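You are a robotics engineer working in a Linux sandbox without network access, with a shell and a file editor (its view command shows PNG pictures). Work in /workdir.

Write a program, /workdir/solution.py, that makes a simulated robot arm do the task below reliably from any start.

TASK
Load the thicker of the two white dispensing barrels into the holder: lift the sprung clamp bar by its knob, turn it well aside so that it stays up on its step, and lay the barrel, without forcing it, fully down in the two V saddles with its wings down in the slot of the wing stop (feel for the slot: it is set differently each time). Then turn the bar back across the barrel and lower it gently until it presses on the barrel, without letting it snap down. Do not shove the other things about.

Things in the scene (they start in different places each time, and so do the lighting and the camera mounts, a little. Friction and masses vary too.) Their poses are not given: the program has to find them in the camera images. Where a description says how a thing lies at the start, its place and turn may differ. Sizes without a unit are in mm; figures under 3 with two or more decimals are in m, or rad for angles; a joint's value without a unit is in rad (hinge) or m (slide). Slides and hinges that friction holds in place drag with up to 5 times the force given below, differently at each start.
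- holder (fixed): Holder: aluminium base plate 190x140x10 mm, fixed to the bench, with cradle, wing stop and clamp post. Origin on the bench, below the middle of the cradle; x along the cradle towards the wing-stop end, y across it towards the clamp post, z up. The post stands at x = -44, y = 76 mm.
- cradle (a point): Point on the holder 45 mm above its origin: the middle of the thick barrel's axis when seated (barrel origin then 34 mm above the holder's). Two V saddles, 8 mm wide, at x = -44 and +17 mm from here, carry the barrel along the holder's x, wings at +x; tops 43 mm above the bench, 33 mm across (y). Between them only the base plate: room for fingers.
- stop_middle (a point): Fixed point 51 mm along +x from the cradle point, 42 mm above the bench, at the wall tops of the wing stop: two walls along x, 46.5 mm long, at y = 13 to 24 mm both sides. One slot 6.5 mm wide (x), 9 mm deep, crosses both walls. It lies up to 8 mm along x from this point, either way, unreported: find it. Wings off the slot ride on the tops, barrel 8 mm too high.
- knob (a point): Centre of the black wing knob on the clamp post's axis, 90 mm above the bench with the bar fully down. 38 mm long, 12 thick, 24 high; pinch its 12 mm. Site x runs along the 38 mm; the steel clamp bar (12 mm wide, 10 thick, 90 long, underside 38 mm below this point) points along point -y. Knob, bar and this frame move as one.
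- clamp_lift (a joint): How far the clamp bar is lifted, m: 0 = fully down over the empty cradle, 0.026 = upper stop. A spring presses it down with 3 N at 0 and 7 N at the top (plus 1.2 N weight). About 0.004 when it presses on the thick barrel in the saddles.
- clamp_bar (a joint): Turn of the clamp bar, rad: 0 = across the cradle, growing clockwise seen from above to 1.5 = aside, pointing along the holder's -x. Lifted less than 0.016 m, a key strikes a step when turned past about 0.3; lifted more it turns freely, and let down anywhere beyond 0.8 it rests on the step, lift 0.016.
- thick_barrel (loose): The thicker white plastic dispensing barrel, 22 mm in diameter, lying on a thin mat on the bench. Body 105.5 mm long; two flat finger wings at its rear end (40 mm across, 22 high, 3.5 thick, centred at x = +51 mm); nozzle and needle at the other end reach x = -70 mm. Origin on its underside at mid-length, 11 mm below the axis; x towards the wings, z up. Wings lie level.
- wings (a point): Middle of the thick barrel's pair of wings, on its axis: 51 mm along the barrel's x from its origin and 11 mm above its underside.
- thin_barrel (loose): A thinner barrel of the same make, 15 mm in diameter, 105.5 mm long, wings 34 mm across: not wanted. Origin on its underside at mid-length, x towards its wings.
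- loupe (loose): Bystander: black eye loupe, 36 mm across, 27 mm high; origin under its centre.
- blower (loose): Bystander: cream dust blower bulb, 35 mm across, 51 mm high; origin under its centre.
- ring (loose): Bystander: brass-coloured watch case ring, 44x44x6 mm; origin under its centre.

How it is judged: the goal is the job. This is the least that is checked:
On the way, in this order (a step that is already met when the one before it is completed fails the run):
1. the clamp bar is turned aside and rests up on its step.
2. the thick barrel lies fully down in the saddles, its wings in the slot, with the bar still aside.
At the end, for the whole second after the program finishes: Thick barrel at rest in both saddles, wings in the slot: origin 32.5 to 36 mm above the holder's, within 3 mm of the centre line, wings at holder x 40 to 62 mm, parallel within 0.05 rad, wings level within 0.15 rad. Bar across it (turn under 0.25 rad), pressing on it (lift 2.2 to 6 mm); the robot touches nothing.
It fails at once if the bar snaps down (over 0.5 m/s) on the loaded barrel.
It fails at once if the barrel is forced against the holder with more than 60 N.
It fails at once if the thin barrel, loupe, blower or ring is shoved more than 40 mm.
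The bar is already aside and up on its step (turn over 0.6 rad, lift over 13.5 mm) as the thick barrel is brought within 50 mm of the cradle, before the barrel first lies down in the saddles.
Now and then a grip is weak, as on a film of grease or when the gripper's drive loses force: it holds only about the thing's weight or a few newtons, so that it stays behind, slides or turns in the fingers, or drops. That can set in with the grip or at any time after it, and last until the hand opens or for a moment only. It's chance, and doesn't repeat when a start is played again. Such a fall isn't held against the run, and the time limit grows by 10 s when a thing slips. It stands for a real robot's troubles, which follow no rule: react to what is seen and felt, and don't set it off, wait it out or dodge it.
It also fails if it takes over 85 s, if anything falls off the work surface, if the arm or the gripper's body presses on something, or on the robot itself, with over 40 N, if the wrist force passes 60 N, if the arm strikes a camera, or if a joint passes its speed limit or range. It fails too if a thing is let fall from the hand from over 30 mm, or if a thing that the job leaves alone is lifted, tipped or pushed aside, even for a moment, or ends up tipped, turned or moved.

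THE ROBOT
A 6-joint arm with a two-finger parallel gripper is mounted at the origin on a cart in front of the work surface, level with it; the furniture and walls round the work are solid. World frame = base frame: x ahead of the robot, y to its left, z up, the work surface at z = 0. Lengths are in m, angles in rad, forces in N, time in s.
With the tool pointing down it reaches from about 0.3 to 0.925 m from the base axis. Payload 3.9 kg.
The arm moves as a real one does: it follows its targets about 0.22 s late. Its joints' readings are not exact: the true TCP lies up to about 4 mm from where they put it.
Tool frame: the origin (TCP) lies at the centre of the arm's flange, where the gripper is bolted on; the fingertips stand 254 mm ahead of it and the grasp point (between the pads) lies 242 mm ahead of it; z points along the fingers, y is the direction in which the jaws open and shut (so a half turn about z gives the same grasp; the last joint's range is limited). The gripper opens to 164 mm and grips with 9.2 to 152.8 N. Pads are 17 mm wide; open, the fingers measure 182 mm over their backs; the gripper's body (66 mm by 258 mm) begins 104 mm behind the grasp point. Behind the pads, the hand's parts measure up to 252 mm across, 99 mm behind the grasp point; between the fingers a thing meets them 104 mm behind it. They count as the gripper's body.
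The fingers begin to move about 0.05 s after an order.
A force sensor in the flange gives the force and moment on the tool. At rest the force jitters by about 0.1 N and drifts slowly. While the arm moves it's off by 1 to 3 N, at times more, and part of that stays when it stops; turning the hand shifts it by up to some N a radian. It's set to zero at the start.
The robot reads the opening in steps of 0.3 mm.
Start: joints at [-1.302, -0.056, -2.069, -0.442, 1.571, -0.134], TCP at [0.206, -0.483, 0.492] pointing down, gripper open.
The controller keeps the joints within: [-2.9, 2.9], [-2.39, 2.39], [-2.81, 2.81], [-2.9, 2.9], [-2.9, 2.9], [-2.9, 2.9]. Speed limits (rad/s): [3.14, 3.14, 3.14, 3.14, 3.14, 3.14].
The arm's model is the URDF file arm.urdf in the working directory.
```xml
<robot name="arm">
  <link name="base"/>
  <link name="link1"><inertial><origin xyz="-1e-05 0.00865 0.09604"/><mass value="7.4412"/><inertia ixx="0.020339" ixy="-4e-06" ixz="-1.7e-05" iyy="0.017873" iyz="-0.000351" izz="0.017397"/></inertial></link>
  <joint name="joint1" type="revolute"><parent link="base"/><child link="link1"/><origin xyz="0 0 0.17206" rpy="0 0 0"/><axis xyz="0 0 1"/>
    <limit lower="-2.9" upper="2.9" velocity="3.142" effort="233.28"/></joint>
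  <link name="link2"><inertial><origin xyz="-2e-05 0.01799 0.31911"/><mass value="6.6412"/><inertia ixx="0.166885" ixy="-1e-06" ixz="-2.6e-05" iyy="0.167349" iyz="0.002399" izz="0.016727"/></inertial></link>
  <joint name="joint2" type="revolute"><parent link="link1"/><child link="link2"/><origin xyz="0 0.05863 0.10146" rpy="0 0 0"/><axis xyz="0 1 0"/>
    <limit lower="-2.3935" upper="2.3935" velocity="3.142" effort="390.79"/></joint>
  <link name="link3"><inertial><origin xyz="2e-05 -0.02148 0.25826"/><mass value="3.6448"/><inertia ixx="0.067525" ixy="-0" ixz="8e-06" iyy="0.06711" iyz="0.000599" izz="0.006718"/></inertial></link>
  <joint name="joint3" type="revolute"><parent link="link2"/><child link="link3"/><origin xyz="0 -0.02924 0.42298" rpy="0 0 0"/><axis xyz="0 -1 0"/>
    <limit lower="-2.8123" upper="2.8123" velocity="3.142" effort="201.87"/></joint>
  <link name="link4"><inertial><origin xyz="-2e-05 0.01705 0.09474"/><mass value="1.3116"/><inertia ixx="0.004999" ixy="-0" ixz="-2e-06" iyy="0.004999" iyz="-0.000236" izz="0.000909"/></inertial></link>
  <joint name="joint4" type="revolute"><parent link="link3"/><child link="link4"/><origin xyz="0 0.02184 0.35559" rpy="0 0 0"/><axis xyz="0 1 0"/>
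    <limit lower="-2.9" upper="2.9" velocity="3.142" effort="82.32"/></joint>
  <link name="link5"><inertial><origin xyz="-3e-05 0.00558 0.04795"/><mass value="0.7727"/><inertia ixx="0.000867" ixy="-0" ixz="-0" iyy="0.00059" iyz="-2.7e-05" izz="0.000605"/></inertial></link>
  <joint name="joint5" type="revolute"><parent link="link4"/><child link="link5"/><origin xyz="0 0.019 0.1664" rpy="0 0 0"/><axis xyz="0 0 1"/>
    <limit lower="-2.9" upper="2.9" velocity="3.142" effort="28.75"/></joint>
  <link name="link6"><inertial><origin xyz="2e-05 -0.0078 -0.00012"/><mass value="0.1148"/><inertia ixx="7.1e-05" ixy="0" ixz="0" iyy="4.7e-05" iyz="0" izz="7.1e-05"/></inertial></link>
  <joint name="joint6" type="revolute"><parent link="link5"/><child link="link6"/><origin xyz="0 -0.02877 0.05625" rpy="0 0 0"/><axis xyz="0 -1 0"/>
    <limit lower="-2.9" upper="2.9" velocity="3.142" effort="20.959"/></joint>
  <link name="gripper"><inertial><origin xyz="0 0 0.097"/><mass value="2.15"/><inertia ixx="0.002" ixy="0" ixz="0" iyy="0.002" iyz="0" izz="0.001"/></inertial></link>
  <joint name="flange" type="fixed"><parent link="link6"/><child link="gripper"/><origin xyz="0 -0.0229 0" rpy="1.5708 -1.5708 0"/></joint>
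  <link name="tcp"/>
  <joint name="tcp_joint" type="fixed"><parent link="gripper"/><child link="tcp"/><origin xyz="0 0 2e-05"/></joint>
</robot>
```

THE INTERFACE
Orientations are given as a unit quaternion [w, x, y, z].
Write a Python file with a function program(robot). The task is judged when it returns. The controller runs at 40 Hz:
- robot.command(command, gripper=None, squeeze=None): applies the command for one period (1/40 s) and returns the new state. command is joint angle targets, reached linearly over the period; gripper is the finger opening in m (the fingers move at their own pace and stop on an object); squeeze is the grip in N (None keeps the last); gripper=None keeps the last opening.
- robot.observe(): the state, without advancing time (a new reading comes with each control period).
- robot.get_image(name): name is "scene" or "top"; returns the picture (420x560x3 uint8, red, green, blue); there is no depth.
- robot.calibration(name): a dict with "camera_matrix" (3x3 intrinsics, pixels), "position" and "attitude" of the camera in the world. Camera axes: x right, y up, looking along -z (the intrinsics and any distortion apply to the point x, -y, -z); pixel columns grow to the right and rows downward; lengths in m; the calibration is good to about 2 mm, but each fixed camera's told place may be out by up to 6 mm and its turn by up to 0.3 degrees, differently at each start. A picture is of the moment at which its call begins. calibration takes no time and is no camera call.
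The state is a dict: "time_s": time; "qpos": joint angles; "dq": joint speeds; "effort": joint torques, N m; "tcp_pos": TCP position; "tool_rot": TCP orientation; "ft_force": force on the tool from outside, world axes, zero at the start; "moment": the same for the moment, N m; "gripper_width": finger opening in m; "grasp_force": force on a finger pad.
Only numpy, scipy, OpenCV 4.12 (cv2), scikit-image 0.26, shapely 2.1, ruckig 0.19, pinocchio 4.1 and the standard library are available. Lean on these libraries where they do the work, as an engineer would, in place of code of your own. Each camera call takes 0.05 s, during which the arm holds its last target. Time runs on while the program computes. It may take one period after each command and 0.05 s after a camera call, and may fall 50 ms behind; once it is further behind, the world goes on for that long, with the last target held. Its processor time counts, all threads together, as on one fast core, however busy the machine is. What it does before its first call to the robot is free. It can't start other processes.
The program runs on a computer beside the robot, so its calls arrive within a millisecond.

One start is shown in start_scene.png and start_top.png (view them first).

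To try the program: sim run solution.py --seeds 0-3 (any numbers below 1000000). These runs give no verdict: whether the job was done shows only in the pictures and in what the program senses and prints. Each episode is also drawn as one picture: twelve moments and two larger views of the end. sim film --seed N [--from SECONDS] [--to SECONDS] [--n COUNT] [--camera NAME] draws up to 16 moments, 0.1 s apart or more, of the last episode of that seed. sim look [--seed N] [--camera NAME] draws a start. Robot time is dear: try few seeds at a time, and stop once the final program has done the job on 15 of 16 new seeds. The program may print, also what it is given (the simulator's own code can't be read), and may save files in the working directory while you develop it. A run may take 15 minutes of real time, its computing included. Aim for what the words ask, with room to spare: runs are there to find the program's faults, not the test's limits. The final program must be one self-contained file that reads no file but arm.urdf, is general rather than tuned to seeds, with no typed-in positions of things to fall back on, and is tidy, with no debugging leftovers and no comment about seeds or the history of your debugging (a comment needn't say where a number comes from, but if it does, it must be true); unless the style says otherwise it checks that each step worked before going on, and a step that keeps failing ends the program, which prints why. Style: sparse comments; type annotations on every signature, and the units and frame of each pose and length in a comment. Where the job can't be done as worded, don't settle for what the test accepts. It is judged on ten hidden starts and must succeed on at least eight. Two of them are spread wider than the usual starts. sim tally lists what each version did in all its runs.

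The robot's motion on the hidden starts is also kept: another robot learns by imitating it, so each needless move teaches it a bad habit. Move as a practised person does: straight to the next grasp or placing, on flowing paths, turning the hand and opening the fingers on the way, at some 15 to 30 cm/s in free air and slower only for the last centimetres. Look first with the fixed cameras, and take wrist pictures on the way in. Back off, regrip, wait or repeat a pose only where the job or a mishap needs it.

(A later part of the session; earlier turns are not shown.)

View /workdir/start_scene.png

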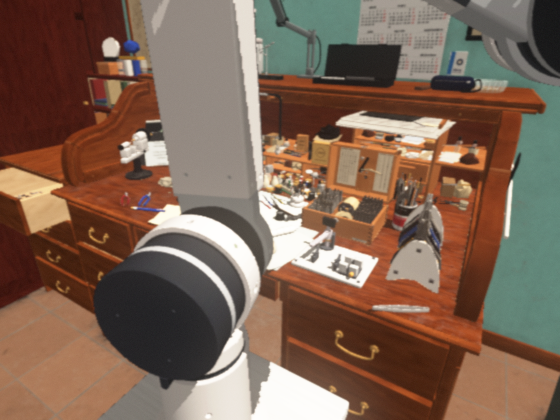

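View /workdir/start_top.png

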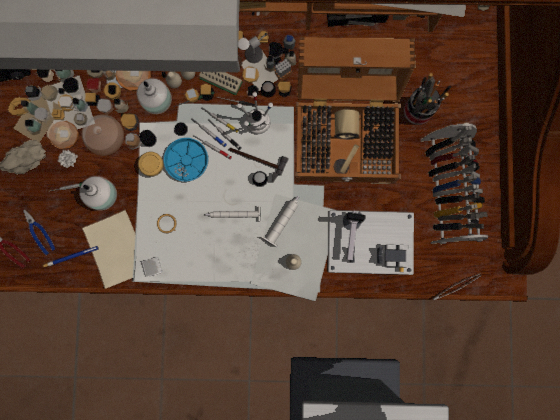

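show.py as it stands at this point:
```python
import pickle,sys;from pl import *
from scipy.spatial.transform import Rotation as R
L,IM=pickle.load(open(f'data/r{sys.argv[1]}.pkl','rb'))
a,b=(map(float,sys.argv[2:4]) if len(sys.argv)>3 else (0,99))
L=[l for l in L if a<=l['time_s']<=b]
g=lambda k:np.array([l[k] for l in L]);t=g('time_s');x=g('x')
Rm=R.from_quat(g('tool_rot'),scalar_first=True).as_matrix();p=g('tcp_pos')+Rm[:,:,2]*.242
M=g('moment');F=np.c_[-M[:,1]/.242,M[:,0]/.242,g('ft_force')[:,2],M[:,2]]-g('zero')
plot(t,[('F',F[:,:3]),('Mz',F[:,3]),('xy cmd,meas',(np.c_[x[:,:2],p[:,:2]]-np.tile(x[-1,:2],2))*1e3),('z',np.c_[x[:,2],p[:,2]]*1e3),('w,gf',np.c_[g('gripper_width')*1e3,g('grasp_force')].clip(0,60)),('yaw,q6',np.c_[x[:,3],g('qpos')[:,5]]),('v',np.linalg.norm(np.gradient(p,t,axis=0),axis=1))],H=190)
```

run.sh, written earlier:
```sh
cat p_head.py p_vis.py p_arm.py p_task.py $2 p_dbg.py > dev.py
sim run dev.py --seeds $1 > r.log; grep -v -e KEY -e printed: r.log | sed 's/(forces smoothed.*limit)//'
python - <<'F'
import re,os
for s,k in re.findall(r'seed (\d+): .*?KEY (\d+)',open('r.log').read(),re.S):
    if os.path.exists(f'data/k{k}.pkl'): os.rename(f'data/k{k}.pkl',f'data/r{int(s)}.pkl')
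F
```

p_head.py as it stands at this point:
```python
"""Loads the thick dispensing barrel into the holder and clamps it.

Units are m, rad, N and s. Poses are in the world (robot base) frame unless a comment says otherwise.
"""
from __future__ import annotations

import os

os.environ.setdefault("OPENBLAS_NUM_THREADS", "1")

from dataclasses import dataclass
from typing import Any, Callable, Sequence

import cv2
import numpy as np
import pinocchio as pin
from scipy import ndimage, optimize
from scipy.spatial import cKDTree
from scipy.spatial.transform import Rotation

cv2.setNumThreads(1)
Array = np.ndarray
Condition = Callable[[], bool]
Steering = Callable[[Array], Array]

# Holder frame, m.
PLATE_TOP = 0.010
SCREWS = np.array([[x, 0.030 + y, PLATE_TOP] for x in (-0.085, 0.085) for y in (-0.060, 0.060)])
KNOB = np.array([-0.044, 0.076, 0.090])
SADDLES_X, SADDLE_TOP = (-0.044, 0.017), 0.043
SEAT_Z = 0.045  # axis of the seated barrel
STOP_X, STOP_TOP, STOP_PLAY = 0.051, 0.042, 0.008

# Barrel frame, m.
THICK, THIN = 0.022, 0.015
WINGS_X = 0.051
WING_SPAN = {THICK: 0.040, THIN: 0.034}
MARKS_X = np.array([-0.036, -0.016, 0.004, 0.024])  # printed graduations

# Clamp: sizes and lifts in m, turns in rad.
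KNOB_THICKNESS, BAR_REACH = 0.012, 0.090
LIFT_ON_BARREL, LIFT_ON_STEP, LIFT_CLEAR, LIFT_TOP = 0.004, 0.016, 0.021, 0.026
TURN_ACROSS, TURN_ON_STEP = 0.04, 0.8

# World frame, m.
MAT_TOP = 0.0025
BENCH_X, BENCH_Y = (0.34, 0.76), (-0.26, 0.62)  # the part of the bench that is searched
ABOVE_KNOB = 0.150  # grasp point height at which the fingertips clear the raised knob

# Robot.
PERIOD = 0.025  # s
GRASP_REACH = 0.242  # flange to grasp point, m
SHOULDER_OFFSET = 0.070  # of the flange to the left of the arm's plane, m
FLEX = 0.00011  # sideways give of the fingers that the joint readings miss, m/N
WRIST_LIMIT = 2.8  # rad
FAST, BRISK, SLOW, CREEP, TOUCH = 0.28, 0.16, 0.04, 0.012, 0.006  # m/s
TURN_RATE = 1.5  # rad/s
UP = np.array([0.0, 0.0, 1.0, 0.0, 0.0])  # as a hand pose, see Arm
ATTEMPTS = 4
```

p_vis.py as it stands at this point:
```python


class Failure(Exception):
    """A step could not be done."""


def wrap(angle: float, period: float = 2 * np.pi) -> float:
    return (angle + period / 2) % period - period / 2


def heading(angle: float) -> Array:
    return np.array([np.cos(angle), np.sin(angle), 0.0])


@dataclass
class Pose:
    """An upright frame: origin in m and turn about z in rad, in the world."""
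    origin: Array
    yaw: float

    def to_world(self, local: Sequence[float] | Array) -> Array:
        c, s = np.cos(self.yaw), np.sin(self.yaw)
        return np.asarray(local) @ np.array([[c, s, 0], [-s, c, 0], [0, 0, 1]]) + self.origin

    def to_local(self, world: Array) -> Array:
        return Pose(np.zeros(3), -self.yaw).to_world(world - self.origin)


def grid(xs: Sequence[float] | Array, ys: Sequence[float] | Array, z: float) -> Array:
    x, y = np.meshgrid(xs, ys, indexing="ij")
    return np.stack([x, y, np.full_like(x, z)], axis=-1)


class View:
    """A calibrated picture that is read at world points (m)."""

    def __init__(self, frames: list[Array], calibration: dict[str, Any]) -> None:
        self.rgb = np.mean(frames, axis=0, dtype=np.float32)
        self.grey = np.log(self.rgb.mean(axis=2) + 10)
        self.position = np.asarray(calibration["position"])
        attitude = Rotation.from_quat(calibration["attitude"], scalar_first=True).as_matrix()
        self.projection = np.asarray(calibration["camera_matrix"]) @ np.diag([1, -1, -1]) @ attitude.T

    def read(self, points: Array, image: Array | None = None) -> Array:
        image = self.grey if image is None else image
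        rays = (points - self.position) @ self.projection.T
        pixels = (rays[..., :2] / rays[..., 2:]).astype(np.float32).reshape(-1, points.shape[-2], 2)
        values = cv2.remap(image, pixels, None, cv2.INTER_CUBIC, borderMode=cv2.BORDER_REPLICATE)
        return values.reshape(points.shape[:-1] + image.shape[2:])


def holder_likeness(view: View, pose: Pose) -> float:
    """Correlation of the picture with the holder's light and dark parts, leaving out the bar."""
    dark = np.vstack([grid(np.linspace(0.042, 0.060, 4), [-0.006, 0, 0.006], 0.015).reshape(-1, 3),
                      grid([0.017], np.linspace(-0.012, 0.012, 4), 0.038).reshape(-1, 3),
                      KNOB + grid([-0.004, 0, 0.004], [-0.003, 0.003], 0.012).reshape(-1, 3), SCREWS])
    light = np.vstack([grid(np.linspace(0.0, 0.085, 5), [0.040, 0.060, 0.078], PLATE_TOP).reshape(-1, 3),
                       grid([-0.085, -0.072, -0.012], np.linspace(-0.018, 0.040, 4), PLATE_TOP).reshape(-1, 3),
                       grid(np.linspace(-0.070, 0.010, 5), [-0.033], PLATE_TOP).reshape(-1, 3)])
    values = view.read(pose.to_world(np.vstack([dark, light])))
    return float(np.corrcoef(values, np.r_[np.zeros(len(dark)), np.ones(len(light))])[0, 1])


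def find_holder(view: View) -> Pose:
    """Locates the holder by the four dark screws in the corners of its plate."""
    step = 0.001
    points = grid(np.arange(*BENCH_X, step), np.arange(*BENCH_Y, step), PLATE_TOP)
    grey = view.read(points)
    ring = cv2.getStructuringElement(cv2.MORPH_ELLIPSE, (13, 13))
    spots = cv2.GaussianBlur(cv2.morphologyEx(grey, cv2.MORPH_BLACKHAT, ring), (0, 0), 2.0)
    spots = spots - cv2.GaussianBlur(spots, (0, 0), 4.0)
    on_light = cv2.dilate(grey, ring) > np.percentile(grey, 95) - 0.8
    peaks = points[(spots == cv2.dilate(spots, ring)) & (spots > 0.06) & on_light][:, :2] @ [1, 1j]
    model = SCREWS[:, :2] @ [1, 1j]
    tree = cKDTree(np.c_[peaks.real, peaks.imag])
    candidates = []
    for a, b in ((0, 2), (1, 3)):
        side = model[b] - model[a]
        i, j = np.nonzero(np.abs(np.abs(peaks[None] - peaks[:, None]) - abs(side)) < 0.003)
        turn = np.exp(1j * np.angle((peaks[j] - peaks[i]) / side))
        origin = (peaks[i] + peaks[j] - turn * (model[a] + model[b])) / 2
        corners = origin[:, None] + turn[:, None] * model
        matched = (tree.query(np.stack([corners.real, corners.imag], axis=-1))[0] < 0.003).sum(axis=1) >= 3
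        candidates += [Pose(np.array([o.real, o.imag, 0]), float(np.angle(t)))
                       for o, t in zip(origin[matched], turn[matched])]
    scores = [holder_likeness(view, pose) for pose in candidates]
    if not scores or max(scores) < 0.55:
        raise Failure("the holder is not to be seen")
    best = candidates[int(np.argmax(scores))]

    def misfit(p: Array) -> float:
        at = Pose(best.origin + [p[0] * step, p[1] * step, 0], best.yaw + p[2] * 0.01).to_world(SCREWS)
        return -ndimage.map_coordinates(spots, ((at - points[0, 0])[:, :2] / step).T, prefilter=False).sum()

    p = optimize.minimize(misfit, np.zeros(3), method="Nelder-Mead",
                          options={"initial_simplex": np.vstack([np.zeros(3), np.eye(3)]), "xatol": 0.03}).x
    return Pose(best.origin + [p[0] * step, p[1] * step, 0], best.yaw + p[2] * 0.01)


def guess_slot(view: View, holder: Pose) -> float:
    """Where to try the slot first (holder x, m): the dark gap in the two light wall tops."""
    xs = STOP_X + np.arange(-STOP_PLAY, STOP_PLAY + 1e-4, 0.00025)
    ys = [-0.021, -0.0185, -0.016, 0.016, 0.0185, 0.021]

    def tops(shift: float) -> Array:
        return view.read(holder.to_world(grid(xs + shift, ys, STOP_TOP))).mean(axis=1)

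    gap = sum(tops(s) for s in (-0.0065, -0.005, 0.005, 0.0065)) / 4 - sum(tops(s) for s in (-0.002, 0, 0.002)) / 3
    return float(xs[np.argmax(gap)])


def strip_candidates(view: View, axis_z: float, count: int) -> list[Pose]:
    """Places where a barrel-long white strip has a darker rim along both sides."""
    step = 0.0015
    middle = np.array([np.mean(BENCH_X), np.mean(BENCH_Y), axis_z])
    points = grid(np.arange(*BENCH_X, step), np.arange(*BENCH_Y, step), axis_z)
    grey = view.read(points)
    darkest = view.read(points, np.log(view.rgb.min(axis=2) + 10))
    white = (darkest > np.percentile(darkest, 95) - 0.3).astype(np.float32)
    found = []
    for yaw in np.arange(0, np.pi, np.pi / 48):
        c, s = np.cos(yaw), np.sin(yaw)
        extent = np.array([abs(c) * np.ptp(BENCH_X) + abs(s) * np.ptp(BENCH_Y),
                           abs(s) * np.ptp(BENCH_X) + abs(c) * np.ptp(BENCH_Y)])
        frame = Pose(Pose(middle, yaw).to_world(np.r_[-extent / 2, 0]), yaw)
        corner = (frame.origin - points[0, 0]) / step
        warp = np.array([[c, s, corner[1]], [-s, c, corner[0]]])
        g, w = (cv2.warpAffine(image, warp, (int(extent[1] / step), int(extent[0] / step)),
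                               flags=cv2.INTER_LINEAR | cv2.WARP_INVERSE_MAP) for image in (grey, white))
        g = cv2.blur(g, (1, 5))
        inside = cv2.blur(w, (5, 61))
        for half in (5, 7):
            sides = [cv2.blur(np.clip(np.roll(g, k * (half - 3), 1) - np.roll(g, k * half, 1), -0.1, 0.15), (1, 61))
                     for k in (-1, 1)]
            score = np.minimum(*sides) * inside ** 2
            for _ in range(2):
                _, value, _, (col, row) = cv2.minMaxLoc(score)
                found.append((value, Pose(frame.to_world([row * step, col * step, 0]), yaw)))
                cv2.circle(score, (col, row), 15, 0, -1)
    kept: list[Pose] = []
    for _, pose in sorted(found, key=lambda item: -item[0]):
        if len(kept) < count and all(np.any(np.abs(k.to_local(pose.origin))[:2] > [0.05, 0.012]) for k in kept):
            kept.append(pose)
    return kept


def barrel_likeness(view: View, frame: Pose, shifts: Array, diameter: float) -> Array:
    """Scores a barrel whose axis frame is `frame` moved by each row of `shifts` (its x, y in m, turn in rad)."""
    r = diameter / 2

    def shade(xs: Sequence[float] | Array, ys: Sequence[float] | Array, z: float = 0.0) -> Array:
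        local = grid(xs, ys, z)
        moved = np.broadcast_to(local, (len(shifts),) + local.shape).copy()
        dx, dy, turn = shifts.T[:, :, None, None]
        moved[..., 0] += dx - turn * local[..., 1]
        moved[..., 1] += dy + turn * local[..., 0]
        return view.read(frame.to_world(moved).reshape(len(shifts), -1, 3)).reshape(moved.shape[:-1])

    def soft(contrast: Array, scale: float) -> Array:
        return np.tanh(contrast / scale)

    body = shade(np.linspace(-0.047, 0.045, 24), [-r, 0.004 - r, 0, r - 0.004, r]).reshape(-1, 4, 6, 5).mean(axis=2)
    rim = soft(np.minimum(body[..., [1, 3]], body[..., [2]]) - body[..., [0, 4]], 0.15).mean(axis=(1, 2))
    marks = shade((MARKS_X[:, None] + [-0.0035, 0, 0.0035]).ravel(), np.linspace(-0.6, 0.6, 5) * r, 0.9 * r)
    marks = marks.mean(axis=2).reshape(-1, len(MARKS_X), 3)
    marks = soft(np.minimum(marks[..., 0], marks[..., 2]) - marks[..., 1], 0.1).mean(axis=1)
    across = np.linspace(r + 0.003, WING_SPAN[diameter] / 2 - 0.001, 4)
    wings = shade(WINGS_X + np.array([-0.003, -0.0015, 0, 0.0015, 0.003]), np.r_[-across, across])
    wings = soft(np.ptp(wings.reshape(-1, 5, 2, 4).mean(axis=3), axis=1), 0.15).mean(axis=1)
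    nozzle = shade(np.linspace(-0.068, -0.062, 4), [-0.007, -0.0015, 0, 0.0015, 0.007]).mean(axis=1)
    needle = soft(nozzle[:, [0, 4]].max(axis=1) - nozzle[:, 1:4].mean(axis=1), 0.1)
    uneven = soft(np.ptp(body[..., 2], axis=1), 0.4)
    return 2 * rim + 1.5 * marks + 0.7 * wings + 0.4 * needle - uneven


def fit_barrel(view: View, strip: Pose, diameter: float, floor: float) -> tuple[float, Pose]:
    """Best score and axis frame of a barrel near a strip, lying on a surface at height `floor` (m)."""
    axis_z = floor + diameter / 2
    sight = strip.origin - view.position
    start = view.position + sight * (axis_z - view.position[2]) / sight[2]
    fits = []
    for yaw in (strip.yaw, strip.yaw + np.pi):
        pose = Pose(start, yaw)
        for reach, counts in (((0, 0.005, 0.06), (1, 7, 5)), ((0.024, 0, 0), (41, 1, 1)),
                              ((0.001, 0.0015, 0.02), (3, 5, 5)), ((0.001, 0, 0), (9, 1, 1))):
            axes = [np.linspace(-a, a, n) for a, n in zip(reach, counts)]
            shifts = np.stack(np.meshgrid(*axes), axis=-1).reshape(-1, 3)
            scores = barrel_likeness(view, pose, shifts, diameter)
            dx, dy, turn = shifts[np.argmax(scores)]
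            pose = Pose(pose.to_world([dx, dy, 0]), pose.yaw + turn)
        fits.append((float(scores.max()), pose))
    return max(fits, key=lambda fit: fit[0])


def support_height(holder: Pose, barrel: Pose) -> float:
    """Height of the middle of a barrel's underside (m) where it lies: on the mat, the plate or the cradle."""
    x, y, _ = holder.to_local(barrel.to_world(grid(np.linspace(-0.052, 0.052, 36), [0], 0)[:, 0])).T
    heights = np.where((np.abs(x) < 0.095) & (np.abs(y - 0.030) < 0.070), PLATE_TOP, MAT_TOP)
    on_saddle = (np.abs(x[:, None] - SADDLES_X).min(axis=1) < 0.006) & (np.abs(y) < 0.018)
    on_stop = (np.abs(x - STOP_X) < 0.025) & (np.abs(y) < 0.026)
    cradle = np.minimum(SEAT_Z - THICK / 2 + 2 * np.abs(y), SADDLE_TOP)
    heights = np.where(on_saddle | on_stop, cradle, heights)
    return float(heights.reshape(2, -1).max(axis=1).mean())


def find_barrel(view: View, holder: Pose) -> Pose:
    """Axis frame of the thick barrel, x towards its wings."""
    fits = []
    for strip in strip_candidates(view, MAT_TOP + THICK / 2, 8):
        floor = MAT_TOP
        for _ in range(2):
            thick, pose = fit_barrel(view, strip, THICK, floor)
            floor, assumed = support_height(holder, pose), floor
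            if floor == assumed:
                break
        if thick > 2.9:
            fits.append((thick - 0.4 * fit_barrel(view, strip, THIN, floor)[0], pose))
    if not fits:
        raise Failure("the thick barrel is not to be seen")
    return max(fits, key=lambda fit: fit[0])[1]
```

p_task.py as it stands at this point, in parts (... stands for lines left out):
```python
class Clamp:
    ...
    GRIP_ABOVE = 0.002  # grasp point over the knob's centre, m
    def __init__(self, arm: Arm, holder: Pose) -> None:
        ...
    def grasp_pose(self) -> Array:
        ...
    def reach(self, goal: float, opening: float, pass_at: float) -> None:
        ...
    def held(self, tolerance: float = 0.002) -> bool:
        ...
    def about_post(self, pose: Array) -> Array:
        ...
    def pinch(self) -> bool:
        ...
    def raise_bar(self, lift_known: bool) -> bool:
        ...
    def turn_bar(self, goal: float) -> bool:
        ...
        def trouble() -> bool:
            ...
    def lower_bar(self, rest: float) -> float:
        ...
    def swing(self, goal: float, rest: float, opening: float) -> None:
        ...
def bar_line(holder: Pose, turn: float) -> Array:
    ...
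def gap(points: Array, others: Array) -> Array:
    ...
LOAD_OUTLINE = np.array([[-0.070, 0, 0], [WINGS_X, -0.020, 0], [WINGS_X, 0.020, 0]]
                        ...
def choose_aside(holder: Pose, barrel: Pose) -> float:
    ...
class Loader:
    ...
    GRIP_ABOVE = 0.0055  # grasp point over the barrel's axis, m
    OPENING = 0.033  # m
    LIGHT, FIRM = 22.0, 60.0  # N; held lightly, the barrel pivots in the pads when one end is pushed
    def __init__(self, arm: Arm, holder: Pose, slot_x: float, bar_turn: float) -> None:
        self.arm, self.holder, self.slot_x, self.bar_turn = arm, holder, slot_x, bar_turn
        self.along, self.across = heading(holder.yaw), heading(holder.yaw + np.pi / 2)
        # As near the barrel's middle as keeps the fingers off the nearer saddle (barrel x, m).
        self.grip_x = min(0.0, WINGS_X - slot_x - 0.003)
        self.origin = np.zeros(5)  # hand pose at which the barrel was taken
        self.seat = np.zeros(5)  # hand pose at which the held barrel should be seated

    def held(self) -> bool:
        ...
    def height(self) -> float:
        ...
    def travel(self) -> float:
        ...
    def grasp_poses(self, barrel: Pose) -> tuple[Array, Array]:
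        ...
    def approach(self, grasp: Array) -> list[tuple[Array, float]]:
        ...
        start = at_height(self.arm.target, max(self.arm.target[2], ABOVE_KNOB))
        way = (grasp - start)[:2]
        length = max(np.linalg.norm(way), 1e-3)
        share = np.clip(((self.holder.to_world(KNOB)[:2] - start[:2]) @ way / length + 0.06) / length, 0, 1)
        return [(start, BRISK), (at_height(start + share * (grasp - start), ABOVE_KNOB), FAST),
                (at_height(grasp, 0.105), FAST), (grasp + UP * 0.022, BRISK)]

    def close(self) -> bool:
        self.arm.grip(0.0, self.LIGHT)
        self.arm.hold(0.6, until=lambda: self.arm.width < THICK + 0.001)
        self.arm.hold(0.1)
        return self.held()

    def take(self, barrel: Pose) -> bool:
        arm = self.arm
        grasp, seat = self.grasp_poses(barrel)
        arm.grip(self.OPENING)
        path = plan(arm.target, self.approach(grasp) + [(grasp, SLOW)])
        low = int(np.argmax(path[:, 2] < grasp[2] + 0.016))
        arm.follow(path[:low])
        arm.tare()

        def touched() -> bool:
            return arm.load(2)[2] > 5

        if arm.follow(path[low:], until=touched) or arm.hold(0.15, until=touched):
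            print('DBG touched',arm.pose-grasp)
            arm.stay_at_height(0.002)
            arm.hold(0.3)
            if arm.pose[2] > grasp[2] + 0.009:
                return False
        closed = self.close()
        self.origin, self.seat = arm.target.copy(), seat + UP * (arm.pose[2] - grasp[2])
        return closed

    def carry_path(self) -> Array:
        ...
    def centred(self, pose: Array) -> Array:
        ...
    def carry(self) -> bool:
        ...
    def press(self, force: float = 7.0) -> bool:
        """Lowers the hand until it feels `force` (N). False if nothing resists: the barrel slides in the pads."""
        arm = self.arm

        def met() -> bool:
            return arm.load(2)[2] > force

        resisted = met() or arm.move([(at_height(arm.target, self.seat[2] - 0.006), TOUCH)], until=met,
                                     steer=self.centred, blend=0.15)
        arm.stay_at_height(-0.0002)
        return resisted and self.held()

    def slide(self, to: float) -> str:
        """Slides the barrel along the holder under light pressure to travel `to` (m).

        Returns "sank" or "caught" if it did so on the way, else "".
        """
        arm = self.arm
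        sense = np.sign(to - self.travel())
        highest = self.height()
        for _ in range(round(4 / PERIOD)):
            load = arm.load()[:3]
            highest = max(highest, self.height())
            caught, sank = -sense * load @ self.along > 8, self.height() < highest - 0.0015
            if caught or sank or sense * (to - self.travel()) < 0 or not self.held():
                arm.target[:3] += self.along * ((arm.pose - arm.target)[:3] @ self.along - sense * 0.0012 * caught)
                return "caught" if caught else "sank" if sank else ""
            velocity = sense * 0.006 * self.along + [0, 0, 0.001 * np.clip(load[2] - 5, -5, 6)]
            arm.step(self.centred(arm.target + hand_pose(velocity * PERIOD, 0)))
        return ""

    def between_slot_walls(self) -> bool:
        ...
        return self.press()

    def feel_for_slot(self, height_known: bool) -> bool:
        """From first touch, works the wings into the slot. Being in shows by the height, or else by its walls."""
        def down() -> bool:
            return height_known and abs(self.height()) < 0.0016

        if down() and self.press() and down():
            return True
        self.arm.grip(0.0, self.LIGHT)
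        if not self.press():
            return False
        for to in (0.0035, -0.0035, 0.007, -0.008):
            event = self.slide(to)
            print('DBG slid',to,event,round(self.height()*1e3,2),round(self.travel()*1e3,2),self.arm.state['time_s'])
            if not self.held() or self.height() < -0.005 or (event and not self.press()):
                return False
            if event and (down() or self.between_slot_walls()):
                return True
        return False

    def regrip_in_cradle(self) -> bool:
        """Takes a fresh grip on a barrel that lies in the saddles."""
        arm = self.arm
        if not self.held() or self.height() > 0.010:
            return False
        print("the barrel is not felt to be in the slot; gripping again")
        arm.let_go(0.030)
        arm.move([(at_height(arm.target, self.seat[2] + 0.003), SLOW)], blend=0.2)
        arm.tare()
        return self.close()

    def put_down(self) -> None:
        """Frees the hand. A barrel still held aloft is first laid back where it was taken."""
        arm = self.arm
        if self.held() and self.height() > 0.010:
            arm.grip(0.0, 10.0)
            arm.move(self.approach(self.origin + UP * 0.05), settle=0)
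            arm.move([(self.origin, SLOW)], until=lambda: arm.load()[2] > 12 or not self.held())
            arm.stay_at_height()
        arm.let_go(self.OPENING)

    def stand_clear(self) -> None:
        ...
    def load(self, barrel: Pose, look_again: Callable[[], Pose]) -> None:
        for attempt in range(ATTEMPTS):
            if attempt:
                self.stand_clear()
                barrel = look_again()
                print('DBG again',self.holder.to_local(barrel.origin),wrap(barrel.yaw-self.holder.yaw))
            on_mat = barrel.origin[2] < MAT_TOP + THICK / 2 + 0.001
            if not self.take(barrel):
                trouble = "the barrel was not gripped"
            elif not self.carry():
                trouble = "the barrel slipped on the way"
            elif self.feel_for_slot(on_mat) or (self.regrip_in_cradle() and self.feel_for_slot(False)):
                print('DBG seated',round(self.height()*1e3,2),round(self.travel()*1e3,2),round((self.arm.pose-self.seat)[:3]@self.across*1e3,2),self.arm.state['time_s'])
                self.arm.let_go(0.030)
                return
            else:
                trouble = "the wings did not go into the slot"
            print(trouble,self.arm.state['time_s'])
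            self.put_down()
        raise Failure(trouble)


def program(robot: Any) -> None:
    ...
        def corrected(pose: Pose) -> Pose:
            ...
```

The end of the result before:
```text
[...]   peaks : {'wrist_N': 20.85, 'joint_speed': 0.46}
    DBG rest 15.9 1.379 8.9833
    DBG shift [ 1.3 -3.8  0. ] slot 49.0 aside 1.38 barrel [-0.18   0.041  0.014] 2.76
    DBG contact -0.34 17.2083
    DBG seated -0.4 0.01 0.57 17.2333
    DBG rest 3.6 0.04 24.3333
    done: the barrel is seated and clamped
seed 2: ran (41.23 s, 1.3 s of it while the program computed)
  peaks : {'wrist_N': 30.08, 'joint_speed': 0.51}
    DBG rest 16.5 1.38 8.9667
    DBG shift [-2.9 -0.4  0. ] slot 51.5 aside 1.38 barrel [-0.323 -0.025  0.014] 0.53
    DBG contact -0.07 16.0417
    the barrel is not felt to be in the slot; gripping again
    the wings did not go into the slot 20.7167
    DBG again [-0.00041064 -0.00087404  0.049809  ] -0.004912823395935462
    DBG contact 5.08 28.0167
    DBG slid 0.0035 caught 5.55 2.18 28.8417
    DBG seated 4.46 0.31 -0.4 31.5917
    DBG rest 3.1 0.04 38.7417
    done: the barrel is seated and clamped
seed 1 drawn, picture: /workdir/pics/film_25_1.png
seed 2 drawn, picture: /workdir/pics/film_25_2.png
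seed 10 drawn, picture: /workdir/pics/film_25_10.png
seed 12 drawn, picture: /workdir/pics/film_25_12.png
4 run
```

```bash
cd /workdir; python show.py 2 12 33; cp z.png z2.png; python show.py 12; sim film --seed 2 --from 14 --to 33 --n 16 --camera scene; sim tally
```

View /workdir/z2.png

View /workdir/z.png

```text
picture: /workdir/pics/part_0_2.png
version 1, grab.py: 2 runs, on seeds 0-1; peak wrist force 0 N, highest fall 0 mm, largest shift of a thing to be left alone 0 mm
version 2, grab.py: 16 runs, on seeds 0-15; peak wrist force 0 N, highest fall 0 mm, largest shift of a thing to be left alone 0 mm
version 3, e1.py: 1 runs, on seeds 0; peak wrist force 20 N, highest fall 0 mm, largest shift of a thing to be left alone 0 mm
version 4, dev.py: 2 runs, on seeds 0-1; peak wrist force 28 N, highest fall 0 mm, largest shift of a thing to be left alone 0 mm
version 5, dev.py: 4 runs, on seeds 1-2,10,12; peak wrist force 30 N, highest fall 0 mm, largest shift of a thing to be left alone 0 mm
The program as it stands hasn't run.
```

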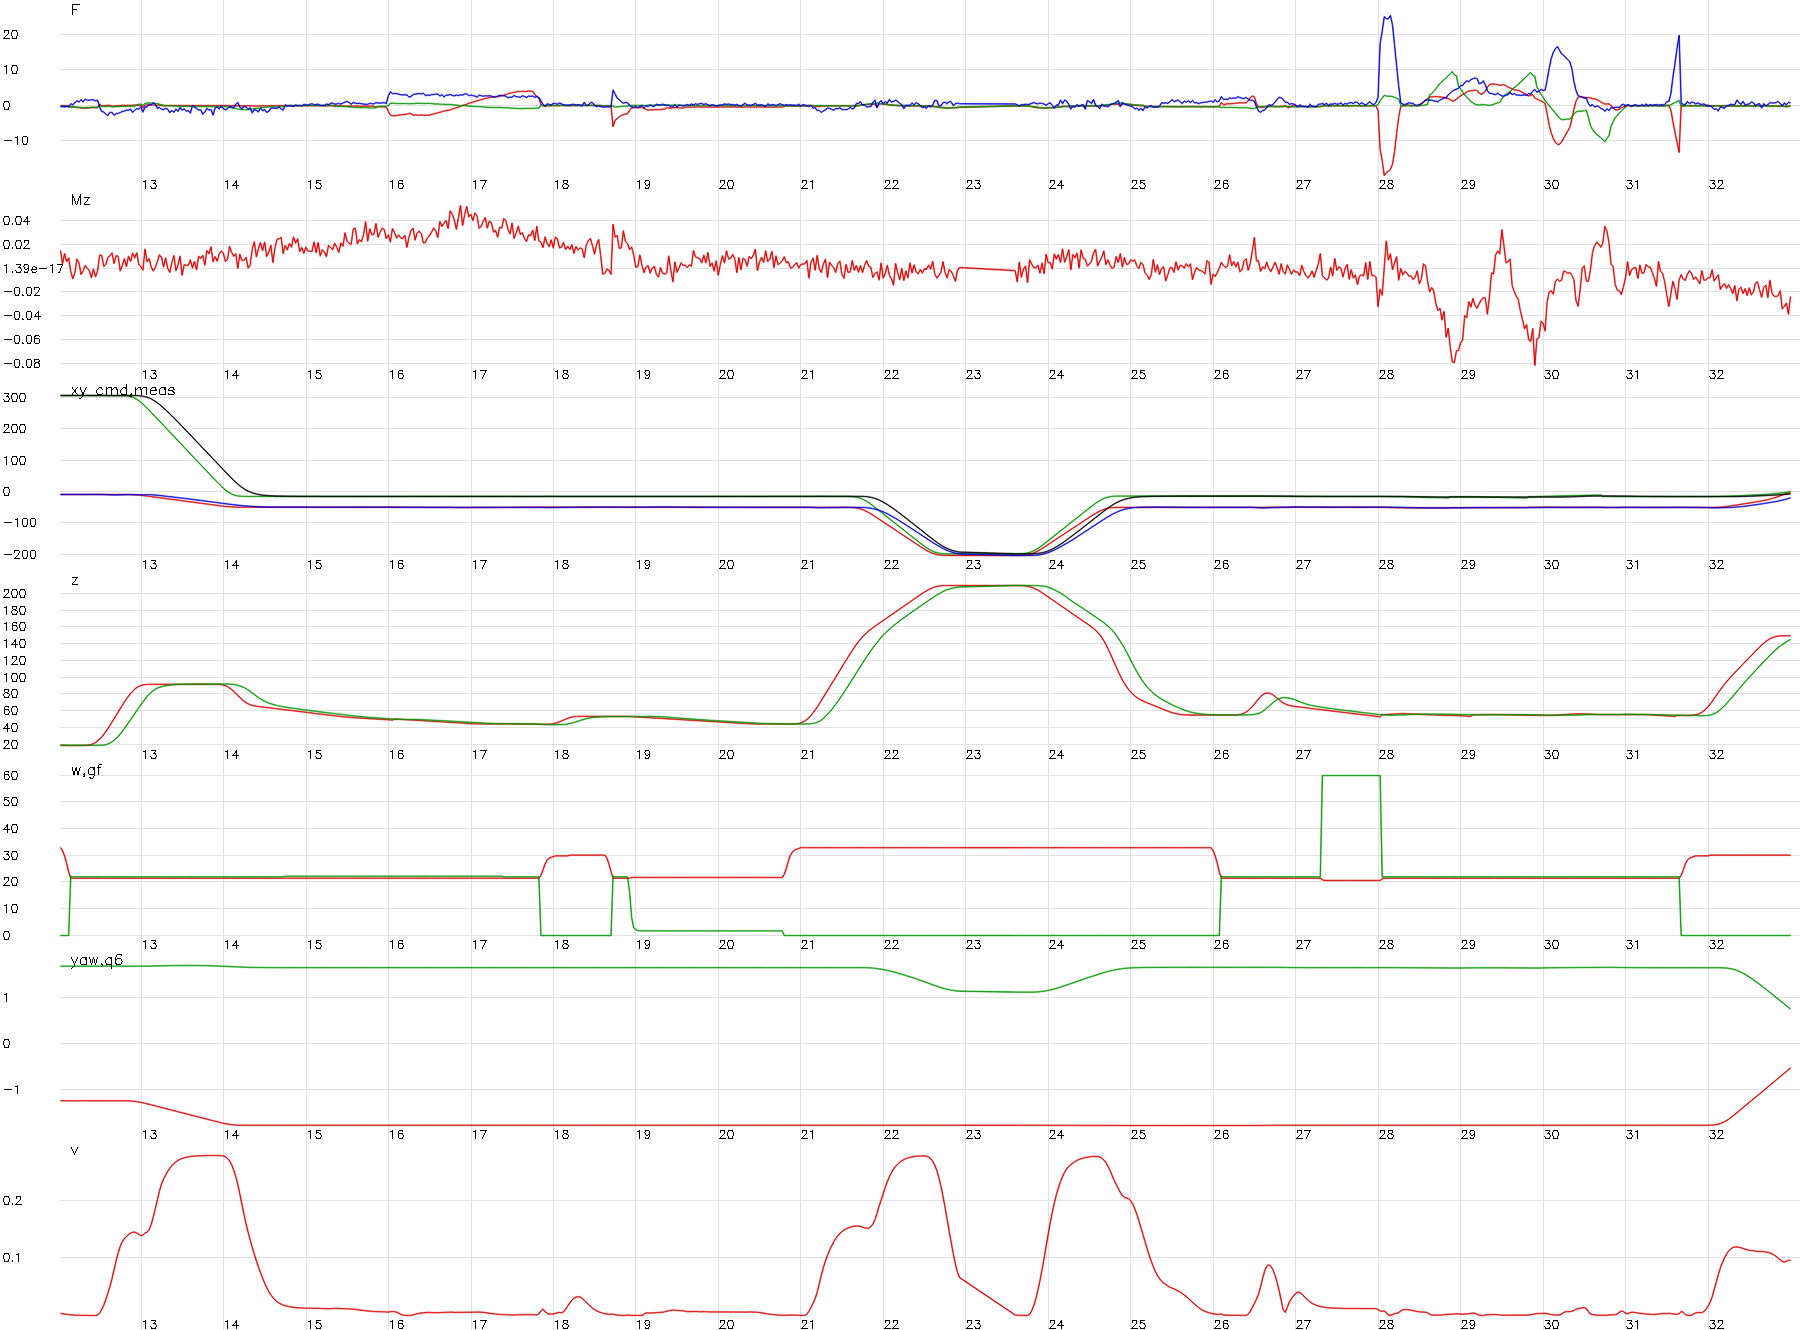

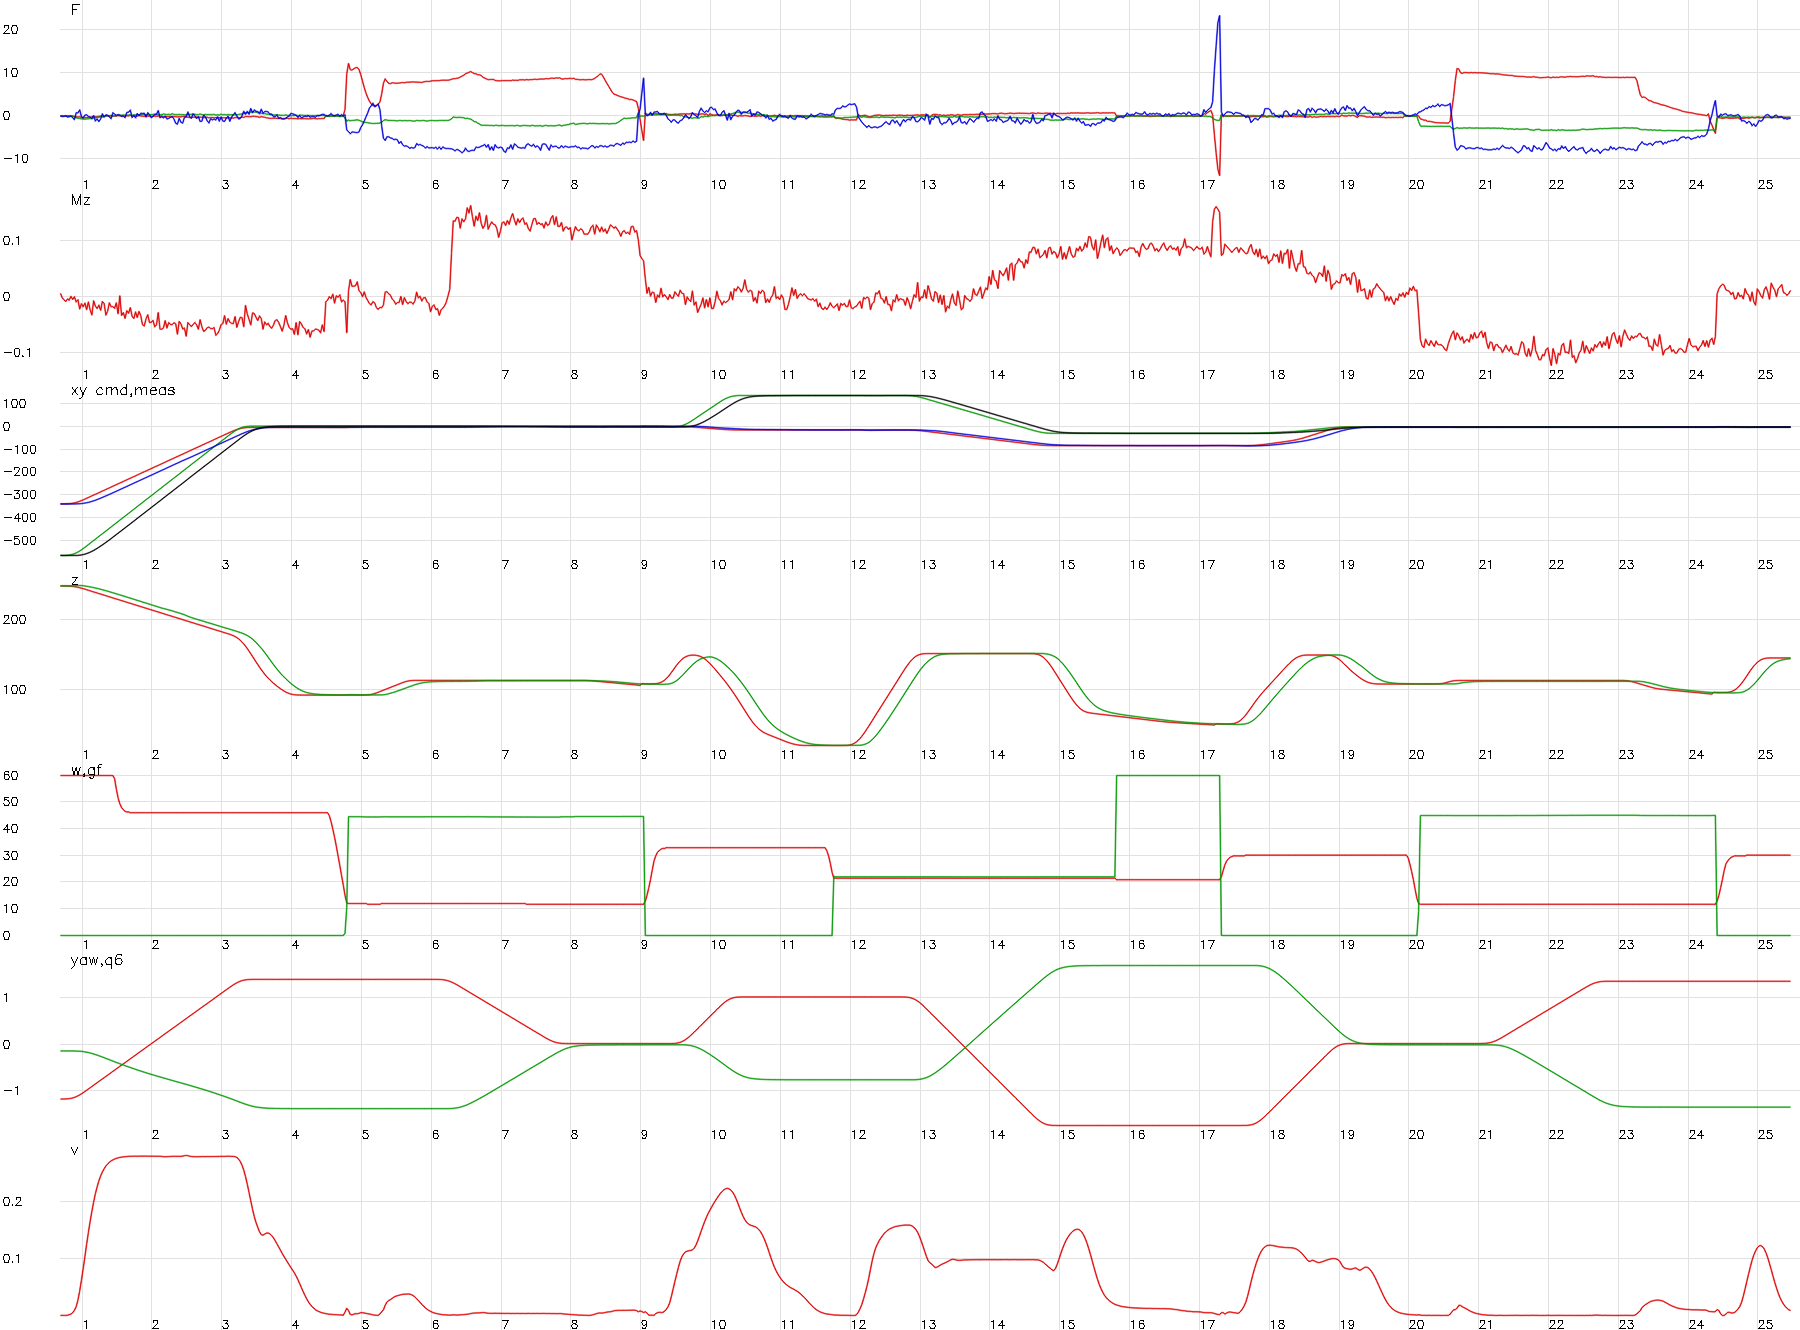

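```bash
cd /workdir; python - <<'E'
def sub(f,a,b):
    s=open(f).read();assert a in s,a;open(f,'w').write(s.replace(a,b))
sub('p_head.py','0.012, 0.006  # m/s','0.012, 0.005  # m/s')
sub('p_head.py','TURN_RATE = 1.5','TURN_RATE = 1.8')
sub('p_vis.py','SEAT_Z - THICK / 2 + 2 * np.abs(y), SADDLE_TOP)','SEAT_Z - THICK / 2 + 2 * np.maximum(np.abs(y) - 0.004, 0), SADDLE_TOP)')
sub('p_task.py','''    def put_down(self)''','''    def seat_barrel(self, height_known: bool) -> bool:
        return self.feel_for_slot(height_known) or any(self.regrip_in_cradle() and self.feel_for_slot(False)
                                                       for _ in range(2) if self.slipped)

    def put_down(self)''')
sub('p_task.py',"self.feel_for_slot(on_mat) or (self.regrip_in_cradle() and self.feel_for_slot(False))","self.seat_barrel(height_known=on_mat)")
sub('p_task.py',"        arm.stay_at_height(-0.0002)\n        return resisted and self.held()","        arm.stay_at_height(-0.0002)\n        self.slipped |= not resisted\n        return resisted and self.held()")
sub('p_task.py',"should be seated\n","should be seated\n        self.slipped = False  # whether the barrel has slid up the pads in the present grip\n")
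sub('p_task.py',"    def close(self) -> bool:\n","    def close(self) -> bool:\n        self.slipped = False\n")
sub('p_task.py','''        if down() and self.press() and down():
            return True
        self.arm.grip(0.0, self.LIGHT)
        if not self.press():''','''        if down() and self.press() and down():
            return True
        self.arm.grip(0.0, self.LIGHT)
        if self.slipped or not self.press():''')
sub('p_task.py','''            if not self.held() or self.height() < -0.005 or (event and not self.press()):''','''            self.slipped |= self.height() < -0.004
            if self.slipped or not self.held() or (event and not self.press()):''')
sub('p_task.py','print("the barrel is not felt to be in the slot; gripping again")','print("the barrel slides in the fingers; gripping again")')
E
cat > inj_slot.py <<'E'

_gs=guess_slot
def guess_slot(view,h):
    x=_gs(view,h);e={48.5:.003,44.8:.006,58.5:-.006,49.0:-.003}
    e=e[min(e,key=lambda k:abs(k-x*1e3))];print('inject',e);return x+e
E
bash run.sh 1,3,4,6 inj_slot.py
```

```text
seed 1: ran (32.67 s, 0.49 s of it while the program computed)
  peaks : {'wrist_N': 13.41, 'joint_speed': 0.62}
    inject 0.003
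    DBG rest 16.0 1.379 8.9417
    DBG shift [ 5.1 -7.2  0. ] slot 51.5 aside 1.38 barrel [-0.282  0.143  0.014] -1.62
    DBG contact 6.7 16.5417
    DBG slid 0.0035  3.52 3.68 18.5417
    DBG slid -0.0035 sank 2.64 0.28 19.3667
    DBG slid 0.007  2.85 7.02 21.0167
    DBG slid -0.008 sank 1.66 -1.9 22.6667
    DBG seated -1.02 -2.05 0.75 23.5167
    DBG rest 3.8 0.04 30.2417
    done: the barrel is seated and clamped
seed 3: ran (33.98 s, 0.5 s of it while the program computed)
  peaks : {'wrist_N': 13.94, 'joint_speed': 0.54}
    inject 0.006
    DBG rest 16.1 1.38 8.8
    DBG shift [0.4 6.2 0. ] slot 50.8 aside 1.38 barrel [-0.304  0.033  0.014] 2.72
    DBG contact 6.59 16.15
    DBG slid 0.0035  3.82 3.63 17.975
    DBG slid -0.0035  3.1 -3.54 19.425
    DBG slid 0.007  3.18 7.13 21.425
    DBG slid -0.008 sank 2.16 -6.14 23.8
    DBG seated -0.4 -6.37 0.7 24.6
    DBG rest 3.6 0.04 31.5
    done: the barrel is seated and clamped
seed 4: ran (27.22 s, 0.44 s of it while the program computed)
  peaks : {'wrist_N': 21.66, 'joint_speed': 0.72}
    inject -0.003
    DBG rest 15.5 1.378 8.8167
    DBG shift [ 7.1 -1.7  0. ] slot 46.0 aside 1.38 barrel [-0.349 -0.001  0.014] -2.64
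    DBG contact 6.35 15.5667
    DBG slid 0.0035  2.49 3.53 17.2917
    DBG slid -0.0035 sank 0.91 3.35 17.6167
    DBG seated -0.57 2.8 1.03 18.0667
    DBG rest 3.8 0.04 24.7917
    done: the barrel is seated and clamped
seed 6: ran (31.12 s, 0.59 s of it while the program computed)
  peaks : {'wrist_N': 15.42, 'joint_speed': 0.6}
    inject -0.006
    DBG rest 16.1 1.38 8.9417
    DBG shift [0.2 3.5 0. ] slot 52.5 aside 1.38 barrel [-0.428 -0.012  0.014] -0.36
    DBG contact 6.54 16.0417
    DBG slid 0.0035  3.5 3.64 17.8667
    DBG slid -0.0035  3.35 -3.51 19.2917
    DBG slid 0.007 sank 2.02 6.79 21.1917
    DBG seated -0.85 7.18 -0.01 21.9167
    DBG rest 3.4 0.04 28.6917
    done: the barrel is seated and clamped
seed 1 drawn, picture: /workdir/pics/film_29_1.png
seed 3 drawn, picture: /workdir/pics/film_29_3.png
seed 4 drawn, picture: /workdir/pics/film_29_4.png
seed 6 drawn, picture: /workdir/pics/film_29_6.png
4 run
```

```bash
cd /workdir; python - <<'E'
s=open('p_task.py').read()
a=s.index('    def slide(');b=s.index('    def regrip_in_cradle')
s=s[:a]+'''    def is_down(self) -> bool:
        return self.height_known and -0.0025 < self.height() < 0.001

    def slide(self, to: float) -> bool:
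        """Slides the barrel under light pressure to travel `to` (m), or until it sinks. True if the wings catch."""
        arm = self.arm
        sense = np.sign(to - self.travel())
        caught = False
        for _ in range(round(4 / PERIOD)):
            load = arm.load()[:3]
            caught = bool(-sense * load @ self.along > 8)
            self.slipped |= self.height() < -0.004
            if caught or self.is_down() or sense * (to - self.travel()) < 0 or self.slipped or not self.held():
                break
            velocity = sense * 0.006 * self.along + [0, 0, 0.001 * np.clip(load[2] - 5, -5, 6)]
            arm.step(self.centred(arm.target + hand_pose(velocity * PERIOD, 0)))
        arm.target[:3] += self.along * ((arm.pose - arm.target)[:3] @ self.along - sense * 0.0012 * caught)
        return caught

    def catches_other_wall(self, sense: float) -> bool:
        """Whether the wings also catch a short way off along `sense` (+1 or -1); if so, centres them."""
        first = self.travel()
        if not self.slide(first + sense * 0.006):
            return False
        middle = self.arm.target.copy()
        middle[:3] += self.along * ((first + self.travel()) / 2 - (middle - self.seat)[:3] @ self.along)
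        self.arm.move([(middle, CREEP)], blend=0.2)
        return self.press()

    def feel_for_slot(self) -> bool:
        """From first touch, works the wings into the slot. Being in shows by the height, or else by its walls."""
        if self.is_down() and self.press() and self.is_down():
            return True
        self.arm.grip(0.0, self.LIGHT)
        if self.slipped or not self.press():
            return False
        for to in (0.004, -0.004, 0.007, -0.008):
            caught = self.slide(to)
            print('DBG slid',to,caught,round(self.height()*1e3,2),round(self.travel()*1e3,2),self.arm.state['time_s'])
            if (caught or self.is_down()) and self.press():
                if self.is_down() or (caught and self.catches_other_wall(-np.sign(to))):
                    return True
            if self.slipped or not self.held():
                break
        return False

'''+s[b:]
def sub(a,b):
    global s;assert a in s,a;s=s.replace(a,b)
sub('''    def seat_barrel(self, height_known: bool) -> bool:
        return self.feel_for_slot(height_known) or any(self.regrip_in_cradle() and self.feel_for_slot(False)
                                                       for _ in range(2) if self.slipped)
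''','''    def seat_barrel(self) -> bool:
        for _ in range(2):
            if self.feel_for_slot():
                return True
            if not (self.slipped and self.regrip_in_cradle()):
                return False
        return self.feel_for_slot()
''')
sub("self.seat_barrel(height_known=on_mat)","self.seat_barrel()")
sub("            on_mat = barrel.origin[2] < MAT_TOP + THICK / 2 + 0.001\n","")
sub("        closed = self.close()\n","        closed = self.close()\n        self.height_known = barrel.origin[2] < MAT_TOP + THICK / 2 + 0.001\n")
sub("        arm.let_go(0.030)\n        arm.move([(at_height(arm.target, self.seat[2] + 0.003)","        self.height_known = False\n        arm.let_go(0.030)\n        arm.move([(at_height(arm.target, self.seat[2] + 0.003)")
sub("        self.slipped = False  #","        self.height_known = False  # whether the seat pose's height can be trusted\n        self.slipped = False  #")
open('p_task.py','w').write(s)
E
cat > inj_drop.py <<'E'

_c=Loader.carry;_n=[0]
def carry(self):
    _n[0]+=1
    if _n[0]>1: return _c(self)
    arm=self.arm;st=arm.step;d0=np.linalg.norm((arm.pose-self.seat)[:2]);done=[0]
    e={44.0:.10,47.8:.045,57.0:.015,54.3:.2};dist=e[min(e,key=lambda k:abs(k-self.slot_x*1e3))]
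    def step(p):
        if not done[0] and np.linalg.norm((arm.pose-self.seat)[:2])<dist: done[0]=1;arm.opening=.026;print('inject drop',dist,arm.pose[2].round(3),arm.state['time_s'])
        st(p)
    arm.step=step
    r=_c(self);arm.step=st;return r
Loader.carry=carry
E
bash run.sh 5,7,8,9 inj_drop.py
```

```text
seed 5: ran (33.63 s, 1.16 s of it while the program computed)
  peaks : {'wrist_N': 11.59, 'joint_speed': 0.64}
    DBG rest 16.0 1.38 8.85
    DBG shift [ 2.4 -0.1  0. ] slot 44.0 aside 1.38 barrel [-0.283  0.042  0.014] 2.28
    inject drop 0.1 0.153 14.025
    the barrel slipped on the way 14.175
    DBG again [-0.17842367 -0.01637726  0.0135    ] -3.0217728255488128
    DBG contact 0.14 24.4083
    DBG seated 0.01 0.01 0.59 24.4583
    DBG rest 3.6 0.04 31.2083
    done: the barrel is seated and clamped
seed 7: ran (35.16 s, 0.96 s of it while the program computed)
  peaks : {'wrist_N': 20.51, 'joint_speed': 0.56}
    DBG rest 16.3 1.38 9.1417
    DBG shift [-1.2  0.1  0. ] slot 48.0 aside 1.38 barrel [-0.264 -0.058  0.014] 0.94
    inject drop 0.045 0.091 13.9917
    the barrel slipped on the way 14.1417
    DBG again [-0.01691104  0.00110891  0.04523792] 0.028589199577430335
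    DBG contact 0.58 21.8083
    DBG slid 0.004 True -2.5 2.05 23.7083
    DBG seated -3.18 -0.2 -0.02 25.7583
    DBG rest 3.4 0.04 32.6833
    done: the barrel is seated and clamped
seed 8: ran (35.17 s, 1.17 s of it while the program computed)
  peaks : {'wrist_N': 17.92, 'joint_speed': 0.54}
    DBG rest 16.0 1.38 9.2833
    DBG shift [1.4 3.2 0. ] slot 57.0 aside 1.38 barrel [-0.24   0.103  0.014] 2.04
    inject drop 0.015 0.145 14.6083
    the barrel slipped on the way 14.7583
    DBG again [-0.0063163  -0.00176478  0.045     ] -0.031001229347833004
    DBG contact -0.07 22.2167
    DBG slid 0.004 True -2.42 1.33 23.7667
    DBG seated -2.89 -1.5 1.11 25.8417
    DBG rest 3.6 0.04 32.7417
    done: the barrel is seated and clamped
seed 9: ran (18.6 s, 1.35 s of it while the program computed)
  peaks : {'wrist_N': 39.79, 'joint_speed': 0.71}
    DBG rest 16.6 1.38 9.1083
    DBG shift [-4.6 -2.   0. ] slot 54.3 aside 1.38 barrel [-0.384  0.161  0.014] -3.08
    inject drop 0.2 0.153 14.6833
    the barrel slipped on the way 14.8333
    stopped: the thick barrel is not to be seen
seed 5 drawn, picture: /workdir/pics/film_33_5.png
seed 7 drawn, picture: /workdir/pics/film_33_7.png
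seed 8 drawn, picture: /workdir/pics/film_33_8.png
seed 9 drawn, picture: /workdir/pics/film_33_9.png
4 run
```

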